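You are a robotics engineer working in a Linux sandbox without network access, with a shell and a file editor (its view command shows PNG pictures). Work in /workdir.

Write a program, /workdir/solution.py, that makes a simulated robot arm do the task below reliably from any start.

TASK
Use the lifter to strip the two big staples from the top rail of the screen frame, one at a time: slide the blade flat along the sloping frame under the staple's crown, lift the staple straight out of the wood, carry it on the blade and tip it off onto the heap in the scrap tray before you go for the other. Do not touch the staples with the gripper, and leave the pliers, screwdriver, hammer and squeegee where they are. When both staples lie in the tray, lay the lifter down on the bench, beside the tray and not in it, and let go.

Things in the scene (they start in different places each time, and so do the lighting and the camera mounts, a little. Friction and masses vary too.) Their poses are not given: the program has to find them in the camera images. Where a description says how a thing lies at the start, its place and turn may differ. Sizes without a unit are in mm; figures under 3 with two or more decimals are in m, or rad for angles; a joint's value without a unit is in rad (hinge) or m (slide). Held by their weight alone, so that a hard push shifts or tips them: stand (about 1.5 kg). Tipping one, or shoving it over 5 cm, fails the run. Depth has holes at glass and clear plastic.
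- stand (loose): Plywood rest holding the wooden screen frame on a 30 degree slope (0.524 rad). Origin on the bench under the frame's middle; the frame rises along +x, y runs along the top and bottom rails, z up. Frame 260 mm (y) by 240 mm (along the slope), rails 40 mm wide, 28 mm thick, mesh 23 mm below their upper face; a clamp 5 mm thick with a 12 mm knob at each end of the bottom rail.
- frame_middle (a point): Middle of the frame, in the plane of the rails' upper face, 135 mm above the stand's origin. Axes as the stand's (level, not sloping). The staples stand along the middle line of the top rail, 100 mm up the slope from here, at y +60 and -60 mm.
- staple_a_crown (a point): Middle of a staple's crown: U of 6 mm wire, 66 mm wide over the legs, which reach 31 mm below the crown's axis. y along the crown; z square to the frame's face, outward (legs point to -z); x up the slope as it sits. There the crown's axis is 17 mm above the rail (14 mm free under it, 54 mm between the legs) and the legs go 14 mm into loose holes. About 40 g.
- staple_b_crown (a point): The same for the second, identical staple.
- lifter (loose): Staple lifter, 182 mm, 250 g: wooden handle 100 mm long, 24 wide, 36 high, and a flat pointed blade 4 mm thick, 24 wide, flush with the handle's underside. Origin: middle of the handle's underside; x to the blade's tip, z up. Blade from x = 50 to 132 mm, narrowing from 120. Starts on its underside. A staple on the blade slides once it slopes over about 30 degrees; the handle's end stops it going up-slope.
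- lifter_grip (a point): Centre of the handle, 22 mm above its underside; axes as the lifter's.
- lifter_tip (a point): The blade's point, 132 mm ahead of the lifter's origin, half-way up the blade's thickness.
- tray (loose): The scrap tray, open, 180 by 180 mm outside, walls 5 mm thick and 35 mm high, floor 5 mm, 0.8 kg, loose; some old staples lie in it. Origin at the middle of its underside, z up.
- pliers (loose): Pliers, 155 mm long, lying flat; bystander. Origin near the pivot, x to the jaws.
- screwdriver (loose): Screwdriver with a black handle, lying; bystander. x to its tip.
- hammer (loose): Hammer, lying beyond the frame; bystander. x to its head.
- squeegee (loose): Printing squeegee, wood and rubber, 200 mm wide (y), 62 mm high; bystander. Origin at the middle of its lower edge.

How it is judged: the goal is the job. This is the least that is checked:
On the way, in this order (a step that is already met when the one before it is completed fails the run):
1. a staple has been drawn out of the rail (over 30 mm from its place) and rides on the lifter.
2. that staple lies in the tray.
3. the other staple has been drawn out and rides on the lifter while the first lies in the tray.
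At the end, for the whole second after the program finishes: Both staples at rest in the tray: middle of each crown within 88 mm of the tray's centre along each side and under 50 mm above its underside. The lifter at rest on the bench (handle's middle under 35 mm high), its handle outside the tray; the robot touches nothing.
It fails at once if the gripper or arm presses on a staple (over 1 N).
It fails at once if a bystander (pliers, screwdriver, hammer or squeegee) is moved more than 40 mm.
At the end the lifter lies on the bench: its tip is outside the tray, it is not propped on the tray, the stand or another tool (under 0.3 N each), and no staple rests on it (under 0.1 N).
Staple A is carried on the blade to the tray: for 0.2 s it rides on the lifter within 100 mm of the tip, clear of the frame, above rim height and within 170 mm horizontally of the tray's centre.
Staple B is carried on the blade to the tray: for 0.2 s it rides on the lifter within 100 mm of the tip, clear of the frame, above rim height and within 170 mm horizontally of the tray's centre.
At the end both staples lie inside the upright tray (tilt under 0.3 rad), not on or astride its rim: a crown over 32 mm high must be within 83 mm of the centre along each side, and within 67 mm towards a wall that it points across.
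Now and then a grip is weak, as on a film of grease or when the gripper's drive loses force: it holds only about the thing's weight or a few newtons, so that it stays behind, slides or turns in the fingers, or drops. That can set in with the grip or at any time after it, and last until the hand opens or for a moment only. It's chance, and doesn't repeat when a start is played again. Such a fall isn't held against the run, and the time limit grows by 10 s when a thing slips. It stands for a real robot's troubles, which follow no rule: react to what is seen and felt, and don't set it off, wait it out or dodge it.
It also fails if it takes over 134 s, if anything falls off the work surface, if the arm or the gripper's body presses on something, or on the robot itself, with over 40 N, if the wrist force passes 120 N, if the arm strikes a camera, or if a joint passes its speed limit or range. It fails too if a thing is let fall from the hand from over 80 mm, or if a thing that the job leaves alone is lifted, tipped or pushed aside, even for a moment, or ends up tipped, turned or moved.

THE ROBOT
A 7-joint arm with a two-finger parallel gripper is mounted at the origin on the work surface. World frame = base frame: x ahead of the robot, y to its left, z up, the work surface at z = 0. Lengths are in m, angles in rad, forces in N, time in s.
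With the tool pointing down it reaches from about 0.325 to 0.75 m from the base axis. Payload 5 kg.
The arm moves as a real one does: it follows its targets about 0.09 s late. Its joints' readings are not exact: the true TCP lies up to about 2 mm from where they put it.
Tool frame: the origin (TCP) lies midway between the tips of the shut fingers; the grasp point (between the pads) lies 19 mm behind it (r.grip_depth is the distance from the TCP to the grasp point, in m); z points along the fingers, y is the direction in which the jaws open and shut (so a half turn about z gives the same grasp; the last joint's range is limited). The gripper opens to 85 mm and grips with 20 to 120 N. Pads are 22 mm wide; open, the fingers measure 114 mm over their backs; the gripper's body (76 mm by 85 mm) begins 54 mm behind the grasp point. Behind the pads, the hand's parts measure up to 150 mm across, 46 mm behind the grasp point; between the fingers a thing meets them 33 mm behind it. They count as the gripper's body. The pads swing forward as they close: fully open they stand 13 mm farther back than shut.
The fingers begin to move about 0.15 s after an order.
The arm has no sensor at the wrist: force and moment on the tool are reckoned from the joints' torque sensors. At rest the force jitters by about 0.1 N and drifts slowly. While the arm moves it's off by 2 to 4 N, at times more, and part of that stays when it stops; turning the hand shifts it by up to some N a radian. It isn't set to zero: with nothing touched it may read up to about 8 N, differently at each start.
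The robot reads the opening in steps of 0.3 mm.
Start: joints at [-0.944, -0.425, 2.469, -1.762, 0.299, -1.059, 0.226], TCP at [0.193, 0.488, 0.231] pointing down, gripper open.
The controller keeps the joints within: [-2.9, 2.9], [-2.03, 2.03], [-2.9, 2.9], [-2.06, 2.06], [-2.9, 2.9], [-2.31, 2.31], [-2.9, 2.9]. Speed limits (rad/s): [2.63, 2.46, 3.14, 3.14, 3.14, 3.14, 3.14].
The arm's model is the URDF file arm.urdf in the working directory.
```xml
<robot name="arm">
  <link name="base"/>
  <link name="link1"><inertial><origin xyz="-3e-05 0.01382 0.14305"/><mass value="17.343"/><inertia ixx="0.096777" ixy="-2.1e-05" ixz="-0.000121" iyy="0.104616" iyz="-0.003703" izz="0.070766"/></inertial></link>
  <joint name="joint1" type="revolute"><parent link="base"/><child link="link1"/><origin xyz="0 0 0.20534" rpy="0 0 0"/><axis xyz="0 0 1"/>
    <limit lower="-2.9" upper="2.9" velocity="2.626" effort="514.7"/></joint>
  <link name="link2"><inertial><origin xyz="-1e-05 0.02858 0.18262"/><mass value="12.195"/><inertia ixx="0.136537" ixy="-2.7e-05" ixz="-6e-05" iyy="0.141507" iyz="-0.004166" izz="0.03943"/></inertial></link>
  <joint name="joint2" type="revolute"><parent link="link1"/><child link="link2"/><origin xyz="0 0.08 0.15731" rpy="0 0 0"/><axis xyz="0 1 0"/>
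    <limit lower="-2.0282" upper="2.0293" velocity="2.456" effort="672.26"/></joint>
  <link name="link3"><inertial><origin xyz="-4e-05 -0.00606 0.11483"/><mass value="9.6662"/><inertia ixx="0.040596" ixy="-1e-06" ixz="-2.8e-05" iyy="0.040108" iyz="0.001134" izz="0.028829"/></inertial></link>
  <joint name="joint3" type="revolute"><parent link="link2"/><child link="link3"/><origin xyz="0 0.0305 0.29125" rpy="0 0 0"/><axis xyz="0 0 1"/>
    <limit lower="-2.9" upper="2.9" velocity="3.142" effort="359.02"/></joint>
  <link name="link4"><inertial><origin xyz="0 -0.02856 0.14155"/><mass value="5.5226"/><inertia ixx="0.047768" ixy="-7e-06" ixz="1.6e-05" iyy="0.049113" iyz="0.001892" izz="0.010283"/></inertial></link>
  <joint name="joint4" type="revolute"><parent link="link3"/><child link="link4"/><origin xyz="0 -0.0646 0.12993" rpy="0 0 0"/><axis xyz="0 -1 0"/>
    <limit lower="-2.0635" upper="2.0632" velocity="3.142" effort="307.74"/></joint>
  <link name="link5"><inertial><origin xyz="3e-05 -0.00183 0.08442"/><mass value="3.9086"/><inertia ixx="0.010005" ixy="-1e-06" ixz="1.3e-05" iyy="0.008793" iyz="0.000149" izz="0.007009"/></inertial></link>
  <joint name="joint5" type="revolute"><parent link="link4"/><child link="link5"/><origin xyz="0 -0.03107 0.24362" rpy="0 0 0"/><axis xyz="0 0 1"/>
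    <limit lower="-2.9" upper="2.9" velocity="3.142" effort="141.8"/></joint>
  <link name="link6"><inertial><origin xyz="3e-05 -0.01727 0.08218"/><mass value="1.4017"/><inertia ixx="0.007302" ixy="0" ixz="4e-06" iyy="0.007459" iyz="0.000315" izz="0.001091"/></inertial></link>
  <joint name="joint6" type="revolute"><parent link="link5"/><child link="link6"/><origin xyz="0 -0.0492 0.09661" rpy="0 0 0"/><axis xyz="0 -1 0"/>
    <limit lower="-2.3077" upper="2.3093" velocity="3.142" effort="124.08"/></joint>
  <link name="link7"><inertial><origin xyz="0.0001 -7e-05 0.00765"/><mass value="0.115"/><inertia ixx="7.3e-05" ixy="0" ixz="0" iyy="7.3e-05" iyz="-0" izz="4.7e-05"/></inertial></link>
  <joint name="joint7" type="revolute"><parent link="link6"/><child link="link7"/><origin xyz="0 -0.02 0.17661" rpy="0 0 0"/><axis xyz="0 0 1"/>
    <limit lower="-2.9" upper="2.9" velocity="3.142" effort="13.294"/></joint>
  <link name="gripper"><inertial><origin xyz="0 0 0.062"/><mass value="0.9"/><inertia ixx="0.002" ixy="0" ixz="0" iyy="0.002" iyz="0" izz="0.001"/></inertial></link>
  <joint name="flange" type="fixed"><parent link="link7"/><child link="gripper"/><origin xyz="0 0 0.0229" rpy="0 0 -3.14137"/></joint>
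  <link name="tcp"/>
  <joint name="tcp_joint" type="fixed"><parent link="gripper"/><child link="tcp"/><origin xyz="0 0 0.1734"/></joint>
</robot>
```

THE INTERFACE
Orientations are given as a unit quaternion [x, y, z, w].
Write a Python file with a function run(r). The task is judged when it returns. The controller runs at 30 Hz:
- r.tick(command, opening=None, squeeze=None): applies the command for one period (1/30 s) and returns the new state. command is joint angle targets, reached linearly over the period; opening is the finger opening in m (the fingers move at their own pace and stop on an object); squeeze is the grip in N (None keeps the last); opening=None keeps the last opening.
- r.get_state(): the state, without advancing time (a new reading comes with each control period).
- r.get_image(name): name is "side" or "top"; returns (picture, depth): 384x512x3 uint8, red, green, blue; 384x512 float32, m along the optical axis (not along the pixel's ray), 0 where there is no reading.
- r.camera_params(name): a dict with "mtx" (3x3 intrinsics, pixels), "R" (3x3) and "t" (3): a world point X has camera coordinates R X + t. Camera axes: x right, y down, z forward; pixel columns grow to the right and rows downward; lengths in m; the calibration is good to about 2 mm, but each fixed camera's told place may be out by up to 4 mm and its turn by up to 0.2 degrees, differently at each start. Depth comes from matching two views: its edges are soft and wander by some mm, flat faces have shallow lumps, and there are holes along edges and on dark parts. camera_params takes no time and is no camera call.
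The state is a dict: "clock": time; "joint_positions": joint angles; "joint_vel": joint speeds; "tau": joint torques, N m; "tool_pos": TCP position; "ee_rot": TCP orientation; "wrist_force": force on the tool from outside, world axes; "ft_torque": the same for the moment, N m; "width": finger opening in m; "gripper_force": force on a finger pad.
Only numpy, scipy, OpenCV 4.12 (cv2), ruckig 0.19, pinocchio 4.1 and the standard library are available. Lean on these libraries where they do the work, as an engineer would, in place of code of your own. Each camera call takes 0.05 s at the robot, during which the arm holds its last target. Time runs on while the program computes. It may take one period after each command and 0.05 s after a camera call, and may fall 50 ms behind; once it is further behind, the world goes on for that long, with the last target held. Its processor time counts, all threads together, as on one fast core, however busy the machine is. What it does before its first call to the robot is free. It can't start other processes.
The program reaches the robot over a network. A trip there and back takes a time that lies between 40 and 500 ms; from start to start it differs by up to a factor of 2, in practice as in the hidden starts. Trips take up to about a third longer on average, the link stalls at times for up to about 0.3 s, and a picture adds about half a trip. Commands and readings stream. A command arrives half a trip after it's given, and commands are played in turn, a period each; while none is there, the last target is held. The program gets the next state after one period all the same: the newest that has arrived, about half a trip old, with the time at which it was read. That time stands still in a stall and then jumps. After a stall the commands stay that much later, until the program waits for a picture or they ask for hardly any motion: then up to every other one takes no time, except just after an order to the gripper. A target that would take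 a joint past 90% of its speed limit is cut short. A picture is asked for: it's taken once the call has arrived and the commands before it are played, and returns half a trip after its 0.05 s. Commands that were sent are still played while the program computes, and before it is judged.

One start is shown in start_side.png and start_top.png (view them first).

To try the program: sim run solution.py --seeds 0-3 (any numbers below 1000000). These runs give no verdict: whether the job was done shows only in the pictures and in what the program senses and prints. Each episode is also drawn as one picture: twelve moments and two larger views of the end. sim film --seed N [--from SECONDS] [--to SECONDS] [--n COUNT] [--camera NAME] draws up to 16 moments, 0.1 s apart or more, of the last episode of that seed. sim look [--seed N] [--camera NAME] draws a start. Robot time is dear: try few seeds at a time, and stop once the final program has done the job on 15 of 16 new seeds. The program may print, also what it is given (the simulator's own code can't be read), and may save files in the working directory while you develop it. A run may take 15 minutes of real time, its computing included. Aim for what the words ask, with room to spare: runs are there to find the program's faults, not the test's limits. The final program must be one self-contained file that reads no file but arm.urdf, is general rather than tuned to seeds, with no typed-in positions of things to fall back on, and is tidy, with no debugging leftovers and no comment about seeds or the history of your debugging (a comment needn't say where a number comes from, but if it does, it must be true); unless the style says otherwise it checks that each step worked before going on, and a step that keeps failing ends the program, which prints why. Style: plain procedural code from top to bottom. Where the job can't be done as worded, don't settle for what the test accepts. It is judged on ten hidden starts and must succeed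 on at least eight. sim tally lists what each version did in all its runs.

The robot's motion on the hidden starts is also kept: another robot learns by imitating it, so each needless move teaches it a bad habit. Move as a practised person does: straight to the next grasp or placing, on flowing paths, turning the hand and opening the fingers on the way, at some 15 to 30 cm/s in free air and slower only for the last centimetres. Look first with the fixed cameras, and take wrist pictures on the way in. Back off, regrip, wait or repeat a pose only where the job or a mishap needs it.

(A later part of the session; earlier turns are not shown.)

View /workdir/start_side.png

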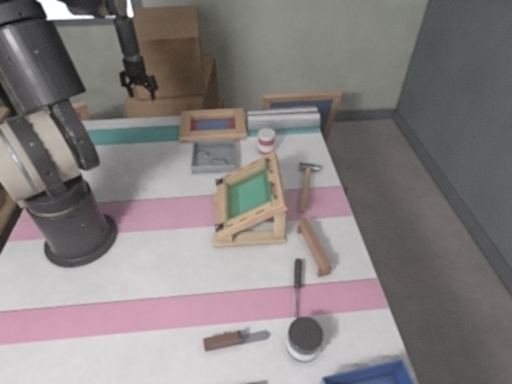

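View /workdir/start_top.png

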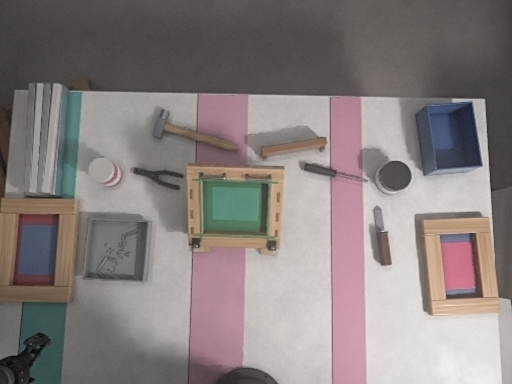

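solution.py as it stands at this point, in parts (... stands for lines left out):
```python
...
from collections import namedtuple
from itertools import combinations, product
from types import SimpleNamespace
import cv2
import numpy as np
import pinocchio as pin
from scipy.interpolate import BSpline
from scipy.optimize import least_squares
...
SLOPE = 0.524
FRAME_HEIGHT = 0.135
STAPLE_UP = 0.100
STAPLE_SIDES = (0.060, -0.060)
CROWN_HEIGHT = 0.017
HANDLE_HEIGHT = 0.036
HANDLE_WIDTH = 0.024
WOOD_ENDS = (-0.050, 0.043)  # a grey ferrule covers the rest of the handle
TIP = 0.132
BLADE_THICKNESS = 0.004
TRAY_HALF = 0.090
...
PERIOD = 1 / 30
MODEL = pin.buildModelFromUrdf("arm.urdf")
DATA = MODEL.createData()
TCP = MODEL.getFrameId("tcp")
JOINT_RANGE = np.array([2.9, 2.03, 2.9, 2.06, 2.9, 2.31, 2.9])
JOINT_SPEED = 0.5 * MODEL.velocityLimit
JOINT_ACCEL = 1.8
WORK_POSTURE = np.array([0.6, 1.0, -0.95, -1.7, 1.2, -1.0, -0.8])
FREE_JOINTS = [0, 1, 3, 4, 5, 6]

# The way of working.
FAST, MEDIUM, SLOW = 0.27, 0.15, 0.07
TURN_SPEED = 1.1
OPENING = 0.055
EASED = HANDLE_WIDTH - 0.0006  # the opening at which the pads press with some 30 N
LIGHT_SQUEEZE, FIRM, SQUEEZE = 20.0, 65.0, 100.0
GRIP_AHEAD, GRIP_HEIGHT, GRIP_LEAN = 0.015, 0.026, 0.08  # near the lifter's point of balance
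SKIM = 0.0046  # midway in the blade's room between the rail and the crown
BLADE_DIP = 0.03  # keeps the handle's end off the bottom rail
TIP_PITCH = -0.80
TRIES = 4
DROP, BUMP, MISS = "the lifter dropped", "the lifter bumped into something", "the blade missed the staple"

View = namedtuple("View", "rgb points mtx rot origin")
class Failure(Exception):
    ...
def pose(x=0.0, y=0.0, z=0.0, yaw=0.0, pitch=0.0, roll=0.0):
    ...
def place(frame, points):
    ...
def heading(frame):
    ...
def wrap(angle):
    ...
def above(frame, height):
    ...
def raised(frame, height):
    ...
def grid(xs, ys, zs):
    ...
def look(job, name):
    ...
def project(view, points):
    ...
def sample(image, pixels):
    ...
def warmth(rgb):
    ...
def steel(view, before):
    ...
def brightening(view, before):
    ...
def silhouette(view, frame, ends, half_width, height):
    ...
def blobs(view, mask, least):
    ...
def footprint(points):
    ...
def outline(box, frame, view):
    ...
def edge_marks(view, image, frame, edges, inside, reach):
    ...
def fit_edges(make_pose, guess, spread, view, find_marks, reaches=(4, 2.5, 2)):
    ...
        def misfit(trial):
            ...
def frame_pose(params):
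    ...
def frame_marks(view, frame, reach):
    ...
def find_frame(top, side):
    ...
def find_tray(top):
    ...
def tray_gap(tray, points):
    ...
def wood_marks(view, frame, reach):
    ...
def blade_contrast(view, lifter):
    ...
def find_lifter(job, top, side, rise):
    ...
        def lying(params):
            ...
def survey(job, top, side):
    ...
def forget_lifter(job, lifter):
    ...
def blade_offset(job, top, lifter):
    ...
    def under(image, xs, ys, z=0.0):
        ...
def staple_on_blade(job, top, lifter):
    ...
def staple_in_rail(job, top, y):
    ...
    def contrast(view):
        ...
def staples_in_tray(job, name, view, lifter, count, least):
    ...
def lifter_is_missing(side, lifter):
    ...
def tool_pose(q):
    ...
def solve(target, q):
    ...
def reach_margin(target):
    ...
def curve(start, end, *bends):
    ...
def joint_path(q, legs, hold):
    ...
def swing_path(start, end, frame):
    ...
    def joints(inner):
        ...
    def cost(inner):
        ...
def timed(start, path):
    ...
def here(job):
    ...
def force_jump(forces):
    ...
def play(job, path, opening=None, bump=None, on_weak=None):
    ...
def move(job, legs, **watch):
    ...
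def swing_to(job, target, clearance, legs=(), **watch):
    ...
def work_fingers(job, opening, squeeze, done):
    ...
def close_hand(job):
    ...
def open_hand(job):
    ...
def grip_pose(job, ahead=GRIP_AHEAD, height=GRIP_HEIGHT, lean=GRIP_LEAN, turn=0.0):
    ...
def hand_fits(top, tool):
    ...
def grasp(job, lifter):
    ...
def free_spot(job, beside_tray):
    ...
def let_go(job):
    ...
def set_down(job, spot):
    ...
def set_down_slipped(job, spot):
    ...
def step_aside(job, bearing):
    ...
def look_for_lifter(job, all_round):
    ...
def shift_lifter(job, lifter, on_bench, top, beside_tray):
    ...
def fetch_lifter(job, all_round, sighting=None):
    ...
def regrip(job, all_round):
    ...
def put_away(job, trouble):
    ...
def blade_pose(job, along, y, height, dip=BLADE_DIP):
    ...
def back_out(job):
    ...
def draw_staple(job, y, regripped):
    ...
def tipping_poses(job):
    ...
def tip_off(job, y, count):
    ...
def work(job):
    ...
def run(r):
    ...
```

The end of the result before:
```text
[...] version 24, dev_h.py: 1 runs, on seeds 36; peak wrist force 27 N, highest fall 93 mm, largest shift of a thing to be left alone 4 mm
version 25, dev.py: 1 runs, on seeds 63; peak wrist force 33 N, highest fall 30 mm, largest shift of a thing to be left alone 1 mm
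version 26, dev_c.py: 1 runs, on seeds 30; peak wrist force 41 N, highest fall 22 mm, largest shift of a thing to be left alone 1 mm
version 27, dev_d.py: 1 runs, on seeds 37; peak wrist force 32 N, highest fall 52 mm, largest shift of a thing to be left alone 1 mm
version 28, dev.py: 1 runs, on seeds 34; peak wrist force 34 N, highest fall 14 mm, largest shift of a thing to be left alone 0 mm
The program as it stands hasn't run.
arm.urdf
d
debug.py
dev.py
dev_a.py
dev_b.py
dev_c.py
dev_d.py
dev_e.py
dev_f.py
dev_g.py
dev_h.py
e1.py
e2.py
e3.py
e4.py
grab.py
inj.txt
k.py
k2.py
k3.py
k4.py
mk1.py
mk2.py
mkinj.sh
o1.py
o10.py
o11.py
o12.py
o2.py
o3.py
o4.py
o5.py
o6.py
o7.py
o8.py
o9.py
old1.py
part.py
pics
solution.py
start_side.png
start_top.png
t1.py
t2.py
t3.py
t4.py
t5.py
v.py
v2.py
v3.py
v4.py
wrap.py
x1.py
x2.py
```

```bash
cd /workdir && sed -n 340,605p solution.py
```

```bash
cd /workdir && cat wrap.py; sim --help; sim run --help
```

```text

def forget_lifter(job, lifter):
    """Paint bare bench over the lifter in the kept top picture."""
    top = job.before["top"]
    bare = silhouette(top, lifter, [-0.065, TIP + 0.01], 0.028, HANDLE_HEIGHT)
    bare &= ~(top.points[..., 2] > 0.06) & (tray_gap(job.tray, top.points) != 0)
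    top.points[bare, 2] = 0
    top.rgb[bare] = np.median(top.rgb[::4, ::4][abs(top.points[::4, ::4, 2]) < 0.01], axis=0)


# ---------------------------------------------------------------- checks by eye

def blade_offset(job, top, lifter):
    """How far the blade, held over the mesh, is from where it should be; None if it isn't there."""
    metal = steel(top, job.before["top"])

    def under(image, xs, ys, z=0.0):
        return sample(image, project(top, place(lifter, grid(xs, ys, [BLADE_THICKNESS + z]))))

    xs, ys = np.arange(0.066, 0.117, 0.003), np.arange(-40, 41) / 1000
    profile = np.convolve(under(metal, xs, ys).reshape(len(xs), -1).mean(axis=0), np.ones(19) / 19, "same")
    band = profile[20:-20] - (profile[:-40] + profile[40:]) / 2
    if band.max() < 0.25:
        return None
    across = np.average(ys[20:-20], weights=np.maximum(band - 0.6 * band.max(), 0))
    heights = place(lifter.inverse(), under(top.points, xs, across + np.array([-0.002, 0.002])))[:, 2]
    heights = heights[np.isfinite(heights)]
    # Soft depth edges make the narrow blade read low against the mesh.
    up = heights.mean() - BLADE_THICKNESS + 0.002 if len(heights) > 5 else 0.0
    xs = np.arange(TIP - 0.035, TIP + 0.035, 0.001)
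    ahead = xs[np.argmax(np.cumsum(under(metal, xs, [across], up) - 0.4))] - TIP - 0.001
    return np.array([ahead, across, up])


def staple_on_blade(job, top, lifter):
    """Whether a wire sticks out from the side of the blade."""
    xs, ys = np.arange(0.031, 0.135, 0.003), np.arange(0.018, 0.031, 0.003)
    metal = steel(top, job.before["top"])
    scores = []
    for sign in (1, -1):
        strip = sample(metal, project(top, place(lifter, grid(xs, sign * ys, [0.007])))).reshape(len(xs), -1)
        scores.append((strip[3:-3] - np.maximum(strip[:-6], strip[6:])).mean(axis=1).max())
    return max(scores) > 0.09


def staple_in_rail(job, top, y):
    """Whether the ends of a crown stand out from the rail as they did in the kept picture."""
    crown = grid([STAPLE_UP], y + np.r_[-28:-18:3, 19:29:3] / 1000, [CROWN_HEIGHT])

    def contrast(view):
        wire, wood = [warmth(sample(view.rgb, project(view, place(job.frame, crown + [up, 0, 0])))).mean()
                      for up in (0, 0.017)]
        return wood - wire

    return contrast(top) > 0.85 * contrast(job.before["top"])


def staples_in_tray(job, name, view, lifter, count, least):
    """Whether enough new thin lines, of at least that contrast, show in the tray for count staples."""
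    before, known = job.tray_views[name]
    change = cv2.GaussianBlur(brightening(view, before), (0, 0), 0.6)
    kernel = np.ones((5, 5), np.uint8)
    lines = np.maximum(cv2.morphologyEx(change, cv2.MORPH_TOPHAT, kernel),
                       cv2.morphologyEx(change, cv2.MORPH_BLACKHAT, kernel))
    hidden = ((view.points[..., 2] > 0.045) | (before.points[..., 2] > 0.045)
              | silhouette(view, lifter, [0, TIP], HANDLE_WIDTH / 2, BLADE_THICKNESS)
              | silhouette(view, lifter, [0, 2 * GRIP_AHEAD], 0.03, 0.06))
    lines[cv2.dilate(hidden.astype(np.uint8), np.ones((7, 7), np.uint8)) > 0] = 0
    ticks = np.arange(-0.063, 0.064, 0.003)
    floor = np.sort(sample(lines, project(view, place(job.tray, grid(ticks, ticks, [0.01])))))
    floor, cells = floor[floor > 0], 36 * (count - known)
    if len(floor) < 4 * cells or floor[-cells] < max(least, 2.5 * np.median(floor)):
        return False
    job.tray_views[name] = view, count
    return True


def lifter_is_missing(side, lifter):
    """Whether the camera sees bare bench where the handle should lie."""
    pixels = project(side, place(lifter, grid(np.linspace(-0.04, 0.03, 8), [0], [HANDLE_HEIGHT / 2])))
    return np.mean(sample(side.points, pixels)[:, 2] < 0.008) > 0.7


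# ---------------------------------------------------------------- the arm

def tool_pose(q):
    pin.framesForwardKinematics(MODEL, DATA, q)
    return DATA.oMf[TCP].copy()


def solve(target, q):
    """Joint angles near q for a tool pose, with the elbow's swivel left as it is."""
    q = q.copy()
    for _ in range(30):
        error = pin.log6(tool_pose(q).actInv(target)).vector
        if np.linalg.norm(error) < 1e-5:
            return q
        jacobian = pin.computeFrameJacobian(MODEL, DATA, q, TCP)[:, FREE_JOINTS]
        step = jacobian.T @ np.linalg.solve(jacobian @ jacobian.T + 1e-6 * np.eye(6), error)
        q[FREE_JOINTS] += step * min(1.0, 0.3 / abs(step).max())
    return None


def reach_margin(target):
    """How far the joints stay from their limits, and the elbow from straight, at a tool pose."""
    q = solve(target, WORK_POSTURE)
    return -1.0 if q is None else min((JOINT_RANGE - abs(q)).min(), -q[3] - 0.3)


def curve(start, end, *bends):
    """Poses from start to end, on a Bezier curve drawn towards the given points.

    On a bent curve the turning is done early, so that the last stretch is a plain approach.
    """
    controls = np.array([start.translation, *bends, end.translation])
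    degree = len(controls) - 1
    turn = pin.log3(start.rotation.T @ end.rotation)
    size = np.linalg.norm(np.diff(controls, axis=0), axis=1).sum() + 0.15 * np.linalg.norm(turn)
    shares = np.linspace(0, 1, 3 + int(size / 0.012))[1:]
    points = BSpline(np.repeat([0.0, 1.0], degree + 1), controls, degree)(shares)
    turned = np.sin(shares * np.pi / 2) if bends else shares
    return [pin.SE3(start.rotation @ pin.exp3(turn * share), point) for share, point in zip(turned, points)]


def joint_path(q, legs, hold):
    """(joint angles, speed) along legs of (poses, speed); hold is the tool's pose in the moved frame."""
    path = []
    for poses, speed in legs:
        for target in poses:
            q = solve(target * hold, q)
            if q is None or np.any(abs(q) > JOINT_RANGE - 0.02):
                raise Failure("a move is out of the arm's reach")
            path.append((q, speed))
    return path


def swing_path(start, end, frame):
    """A short, upright path for the hand, on which the arm changes into its working posture."""
    shares = np.linspace(0, 1, 18)
    basis = BSpline.design_matrix(shares, np.r_[0, 0, 0, np.linspace(0, 1, 4), 1, 1, 1], 3).toarray()
    stand = pose(*frame.translation[:2], 0, heading(frame))

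    def joints(inner):
        return basis @ np.vstack([start, inner.reshape(-1, 7), end])

    def cost(inner):
        qs = joints(inner)
        tools = np.array([tool_pose(q).homogeneous for q in qs])
        points = tools[:, :3, 3]
        beside = np.linalg.norm(np.maximum(abs(place(stand.inverse(), points)[:, :2]) - [0.12, 0.14], 0), axis=1)
        floor = np.maximum(points[-1, 2], 0.29 - 1.5 * beside)
        return np.concatenate([
            np.diff(qs, axis=0).ravel(), 3 * np.diff(qs, 2, axis=0).ravel(),
            10 * np.diff(points, axis=0).ravel(), 30 * np.diff(points, 2, axis=0).ravel(),
            0.7 * tools[:, :2, 2].ravel(), 30 * np.maximum(floor - points[:, 2], 0),
            20 * np.maximum(abs(qs) - JOINT_RANGE + 0.12, 0).ravel()])

    inner = least_squares(cost, np.linspace(start, end, 6)[1:-1].ravel(), ftol=1e-2, max_nfev=12).x
    return [(q, FAST) for q in joints(inner)[1:]]


def timed(start, path):
    """Joint targets, one per period, that run along a path with its corners and ends smoothed."""
    qs = np.array([start] + [q for q, _ in path])
    tools = [tool_pose(q) for q in qs]
    steps = abs(np.diff(qs, axis=0))
    spans = [max(np.linalg.norm(b.translation - a.translation) / speed,
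                 np.linalg.norm(pin.log3(a.rotation.T @ b.rotation)) / TURN_SPEED,
                 (step / JOINT_SPEED).max(), 1e-3)
             for a, b, step, (_, speed) in zip(tools, tools[1:], steps, path)]
    # The heavy joints make the arm sway unless they gather and lose speed gently.
    travel = steps[:, :4].max(axis=1) + 1e-6
    rates = np.r_[0.25, travel / spans, 0.25]
    for i in [*range(len(travel)), *reversed(range(len(travel)))]:
        rates[i + 1] = min(rates[i + 1], np.sqrt(min(rates[i], rates[i + 2]) ** 2 + 2 * JOINT_ACCEL * travel[i]))
    times = np.r_[0, np.cumsum(travel / rates[1:-1])]
    window = np.hanning(19)[1:-1]
    ticks = np.arange(2 - len(window), np.ceil(times[-1] / PERIOD) + len(window)) * PERIOD
    return np.column_stack([np.convolve(np.interp(ticks, times, joint), window / window.sum(), "valid")
                            for joint in qs.T])


def here(job):
    """Where the lifter should be, by the arm's last target."""
    return tool_pose(job.q) * job.hold.inverse()


def force_jump(forces):
    """How far the latest forces have grown away from those of the last second."""
    if len(forces) < 6:
        return 0.0
    now, before = np.median(forces[-3:], axis=0), np.median(forces[-30:-3], axis=0)
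    return np.linalg.norm(now - before) if np.linalg.norm(now) > np.linalg.norm(before) else 0.0


def play(job, path, opening=None, bump=None, on_weak=None):
    """Run along a joint path, braking if the lifter drops or the force jumps by more than bump.

    on_weak says what to do if the grip's force sags: "brake", "report" it at the end, or nothing.
    """
    targets = timed(job.q, path)
    start, forces, trouble = tool_pose(job.q).translation, [], None
    index, rate, braking = 0.0, 1.0, False
    while index < len(targets) - 1 and rate > 0:
        index = min(index + rate, len(targets) - 1)
        job.q = np.array([np.interp(index, range(len(targets)), joint) for joint in targets.T])
        state = job.r.tick(job.q, opening)
        if forces or np.linalg.norm(state["tool_pos"] - start) > 0.006:
            forces.append(np.subtract(state["wrist_force"], job.idle_force))
        if job.loaded and state["width"] < 0.6 * HANDLE_WIDTH:
            job.loaded, trouble, braking = False, DROP, True
        elif bump and trouble != DROP and force_jump(forces) > bump:
            trouble, braking = BUMP, True
        elif on_weak and not trouble and state["gripper_force"] < FIRM:
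            trouble, braking = "the grip weakened", on_weak == "brake"
        if braking:
            rate -= 0.125
    return trouble


def move(job, legs, **watch):
    return play(job, joint_path(job.q, legs, job.hold), **watch)


def swing_to(job, target, clearance, legs=(), **watch):
    """Rise straight up by the clearance, swing over to the target and go on along the legs."""
    start = here(job)
    path = joint_path(job.q, [(curve(start, raised(start, clearance)), FAST)], job.hold) if clearance > 0 else []
    end = solve(target * job.hold, WORK_POSTURE)
    if end is None:
        raise Failure("a move is out of the arm's reach")
    path += swing_path(path[-1][0] if path else job.q, end, job.frame)
    return play(job, path + joint_path(end, legs, job.hold), **watch)


def work_fingers(job, opening, squeeze, done):
    """Give an order to the gripper and stand still until done(state); False if that doesn't come."""
    return any(done(job.r.tick(job.q, opening, squeeze)) for _ in range(40))


def close_hand(job):
    """Close gently, then squeeze; whether the handle is held firmly across its width."""
    work_fingers(job, 0.0, LIGHT_SQUEEZE, lambda state: state["width"] < OPENING - 0.004)
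    for squeeze in np.linspace(LIGHT_SQUEEZE, SQUEEZE, 7):
        job.r.tick(job.q, 0.0, squeeze)
    firm = work_fingers(job, 0.0, SQUEEZE, lambda state: state["gripper_force"] > 0.85 * SQUEEZE
                        or state["width"] < 0.002)
    width = job.r.get_state()["width"]
    job.loaded = firm and width > 0.6 * HANDLE_WIDTH
    return job.loaded and width < HANDLE_WIDTH + 0.004


def open_hand(job):
    job.loaded = False
    if not work_fingers(job, OPENING, None, lambda state: state["width"] > HANDLE_HEIGHT + 0.004):
        raise Failure("the hand doesn't open")


# ---------------------------------------------------------------- taking up and laying down the lifter

def grip_pose(job, ahead=GRIP_AHEAD, height=GRIP_HEIGHT, lean=GRIP_LEAN, turn=0.0):
    """The tool's pose in the lifter's frame."""
    return pose(ahead, 0, height, pitch=-lean) * pose(yaw=turn, roll=np.pi) * pose(z=job.r.grip_depth)


def hand_fits(top, tool):
```

```text
import sys
inj=sys.argv[1] if len(sys.argv)>1 else ''
s=open('solution.py').read()+'''
import pickle,time,sys
_run=run
class Rec:
    def __init__(s,r): s.r=r; s.grip_depth=r.grip_depth; s.log=[]; s.pics=[]; s.n=0; s.mem={}; s.o=None; s.sq=None
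    def get_state(s): return s.r.get_state()
    def camera_params(s,n): return s.r.camera_params(n)
    def where(s):
        f=sys._getframe(); o=[]
        while f: o.append(f.f_code.co_name); f=f.f_back
        return o
    def get_image(s,n):
        im=s.r.get_image(n); s.pics.append((s.where()[3],n,im,s.r.camera_params(n),s.r.get_state())); return im
    def tick(s,q,o=None,sq=None):
        w=s.where()
        if o is not None: s.o=o
        if sq is not None: s.sq=sq
        o,sq=inject(s,w,o,sq)
        st=s.r.tick(q,o,sq); st=dict(st,gripper_force=100.,width=max(.0223,0) if st['width']>.02 else st['width']) if s.mem.get('spoof',0)>0 else st; s.mem['spoof']=s.mem.get('spoof',0)-1; s.log.append((q,st,w[2:8])); return st
def inject(s,w,o,sq):
'''+(open(inj).read() if inj else '')+'''
    return o,sq
def run(r):
    R=Rec(r)
    try: _run(R)
    finally:
        name=f'd/w{time.time_ns()%10**14//10**6}.pkl'; print(name); pickle.dump(dict(log=R.log,pics=R.pics),open(name,'wb'))
'''
open('dev.py','w').write(s)
usage: sim [-h] {run,look,film,tally} ...

positional arguments:
  {run,look,film,tally}

options:
  -h, --help            show this help message and exit
usage: sim run [-h] [--seeds SEEDS] [--film] program

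positional arguments:
  program

options:
  -h, --help     show this help message and exit
  --seeds SEEDS
  --film
```

```bash
cd /workdir && sed -i "s/  # near the lifter's point of balance/  # forward of the handle's middle, for the blade's weight/" solution.py && grep -n "GRIP_AHEAD, GRIP" solution.py && time sim run solution.py --seeds 100-103 --film
```

```text
49:GRIP_AHEAD, GRIP_HEIGHT, GRIP_LEAN = 0.015, 0.026, 0.08  # forward of the handle's middle, for the blade's weight
seed 100: ran (31.47 s, 0.17 s of it while the program computed)
  peaks (forces smoothed over 0.04 s; joint_speed as a share of its limit): {'wrist_N': 32.7, 'joint_speed': 0.5}
  printed:
    Both staples lie in the tray and the lifter lies beside it.
seed 101: ran (34.64 s, 0.16 s of it while the program computed)
  peaks (forces smoothed over 0.04 s; joint_speed as a share of its limit): {'wrist_N': 24.1, 'joint_speed': 0.43}
  printed:
    Both staples lie in the tray and the lifter lies beside it.
seed 102: ran (31.44 s, 0.18 s of it while the program computed)
  peaks (forces smoothed over 0.04 s; joint_speed as a share of its limit): {'wrist_N': 34.57, 'joint_speed': 0.41}
  printed:
    Both staples lie in the tray and the lifter lies beside it.
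seed 103: ran (33.57 s, 0.18 s of it while the program computed)
  peaks (forces smoothed over 0.04 s; joint_speed as a share of its limit): {'wrist_N': 37.03, 'joint_speed': 0.44}
  printed:
    Both staples lie in the tray and the lifter lies beside it.
seed 100 drawn, picture: /workdir/pics/film_121_100.png
seed 101 drawn, picture: /workdir/pics/film_121_101.png
seed 102 drawn, picture: /workdir/pics/film_121_102.png
seed 103 drawn, picture: /workdir/pics/film_121_103.png
4 run

real	0m41.414s
user	0m0.028s
sys	0m0.006s
```

View /workdir/pics/film_121_100.png

View /workdir/pics/film_121_101.png

View /workdir/pics/film_121_102.png

View /workdir/pics/film_121_103.png

```bash
cd /workdir && sim tally | tail -2
```

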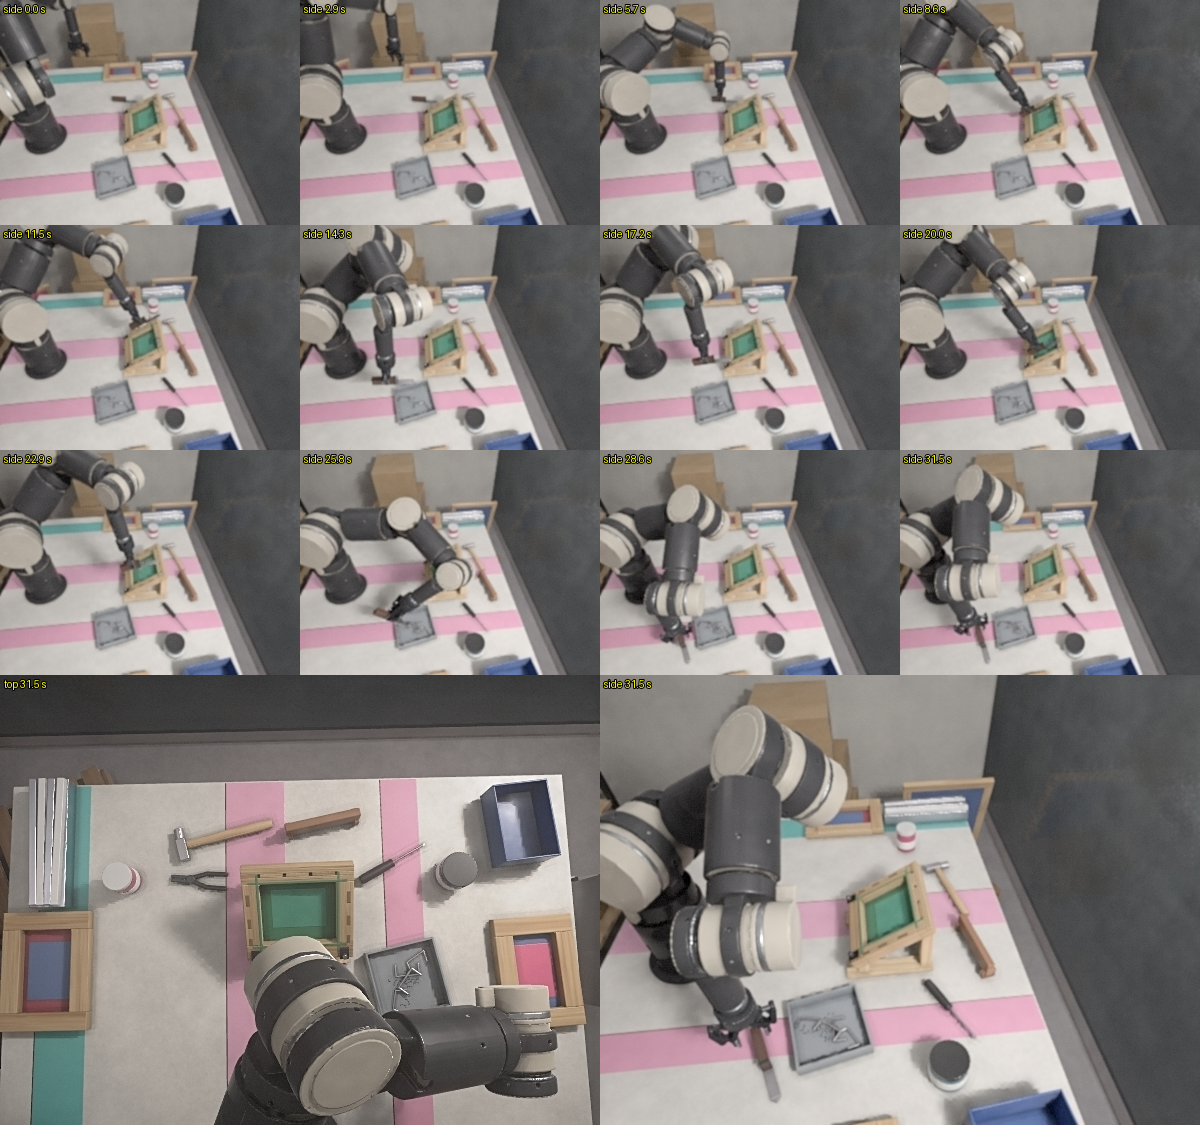

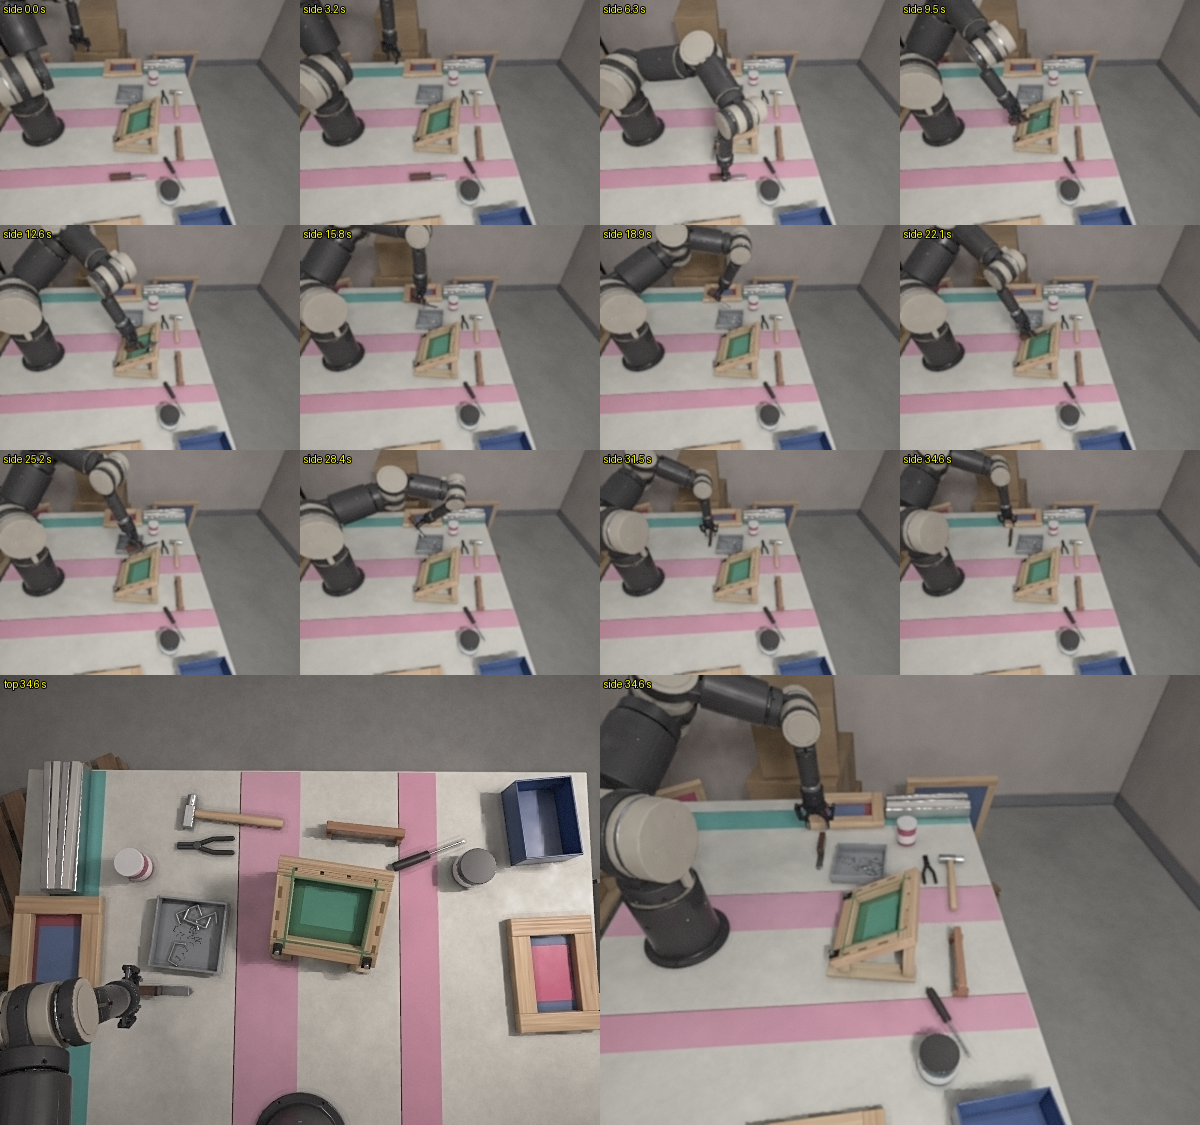

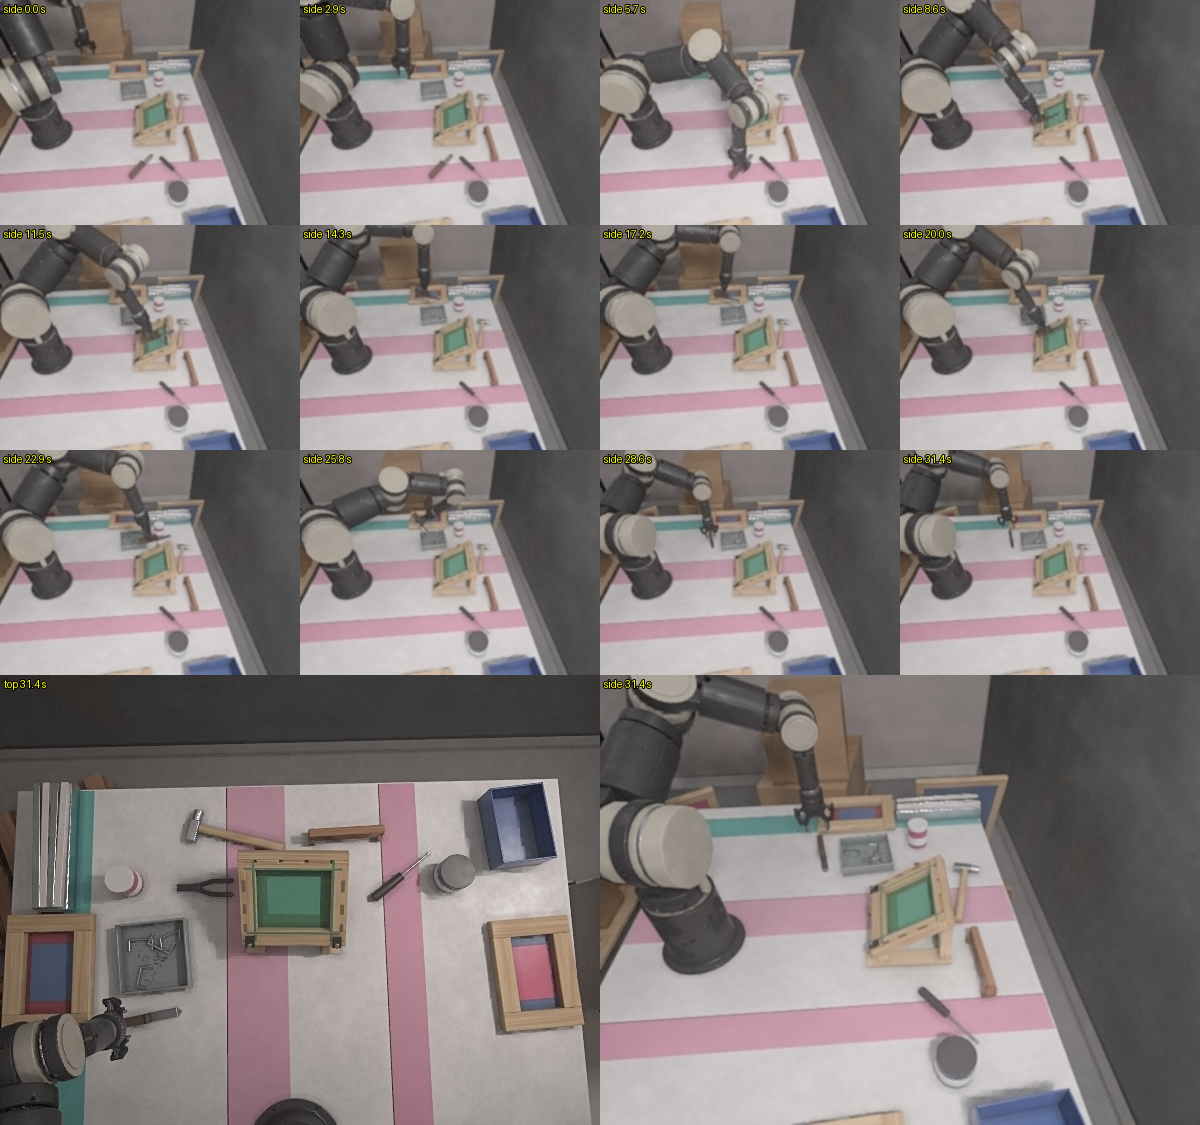

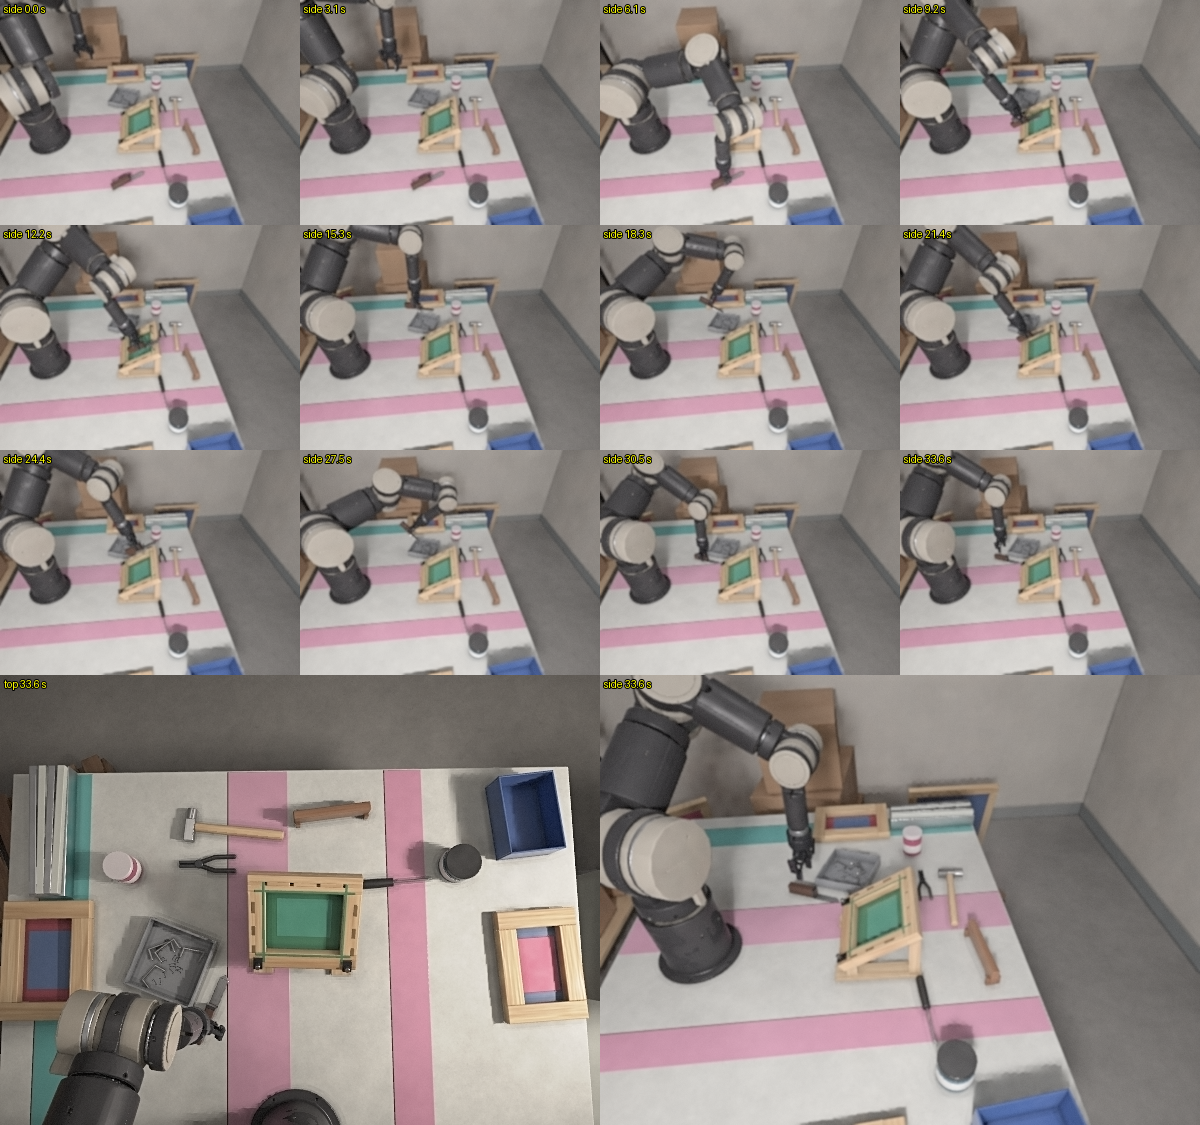

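```text
version 28, dev.py: 1 runs, on seeds 34; peak wrist force 34 N, highest fall 14 mm, largest shift of a thing to be left alone 0 mm
version 29, solution.py as it stands: 4 runs, on seeds 100-103; peak wrist force 37 N, highest fall 25 mm, largest shift of a thing to be left alone 4 mm
```

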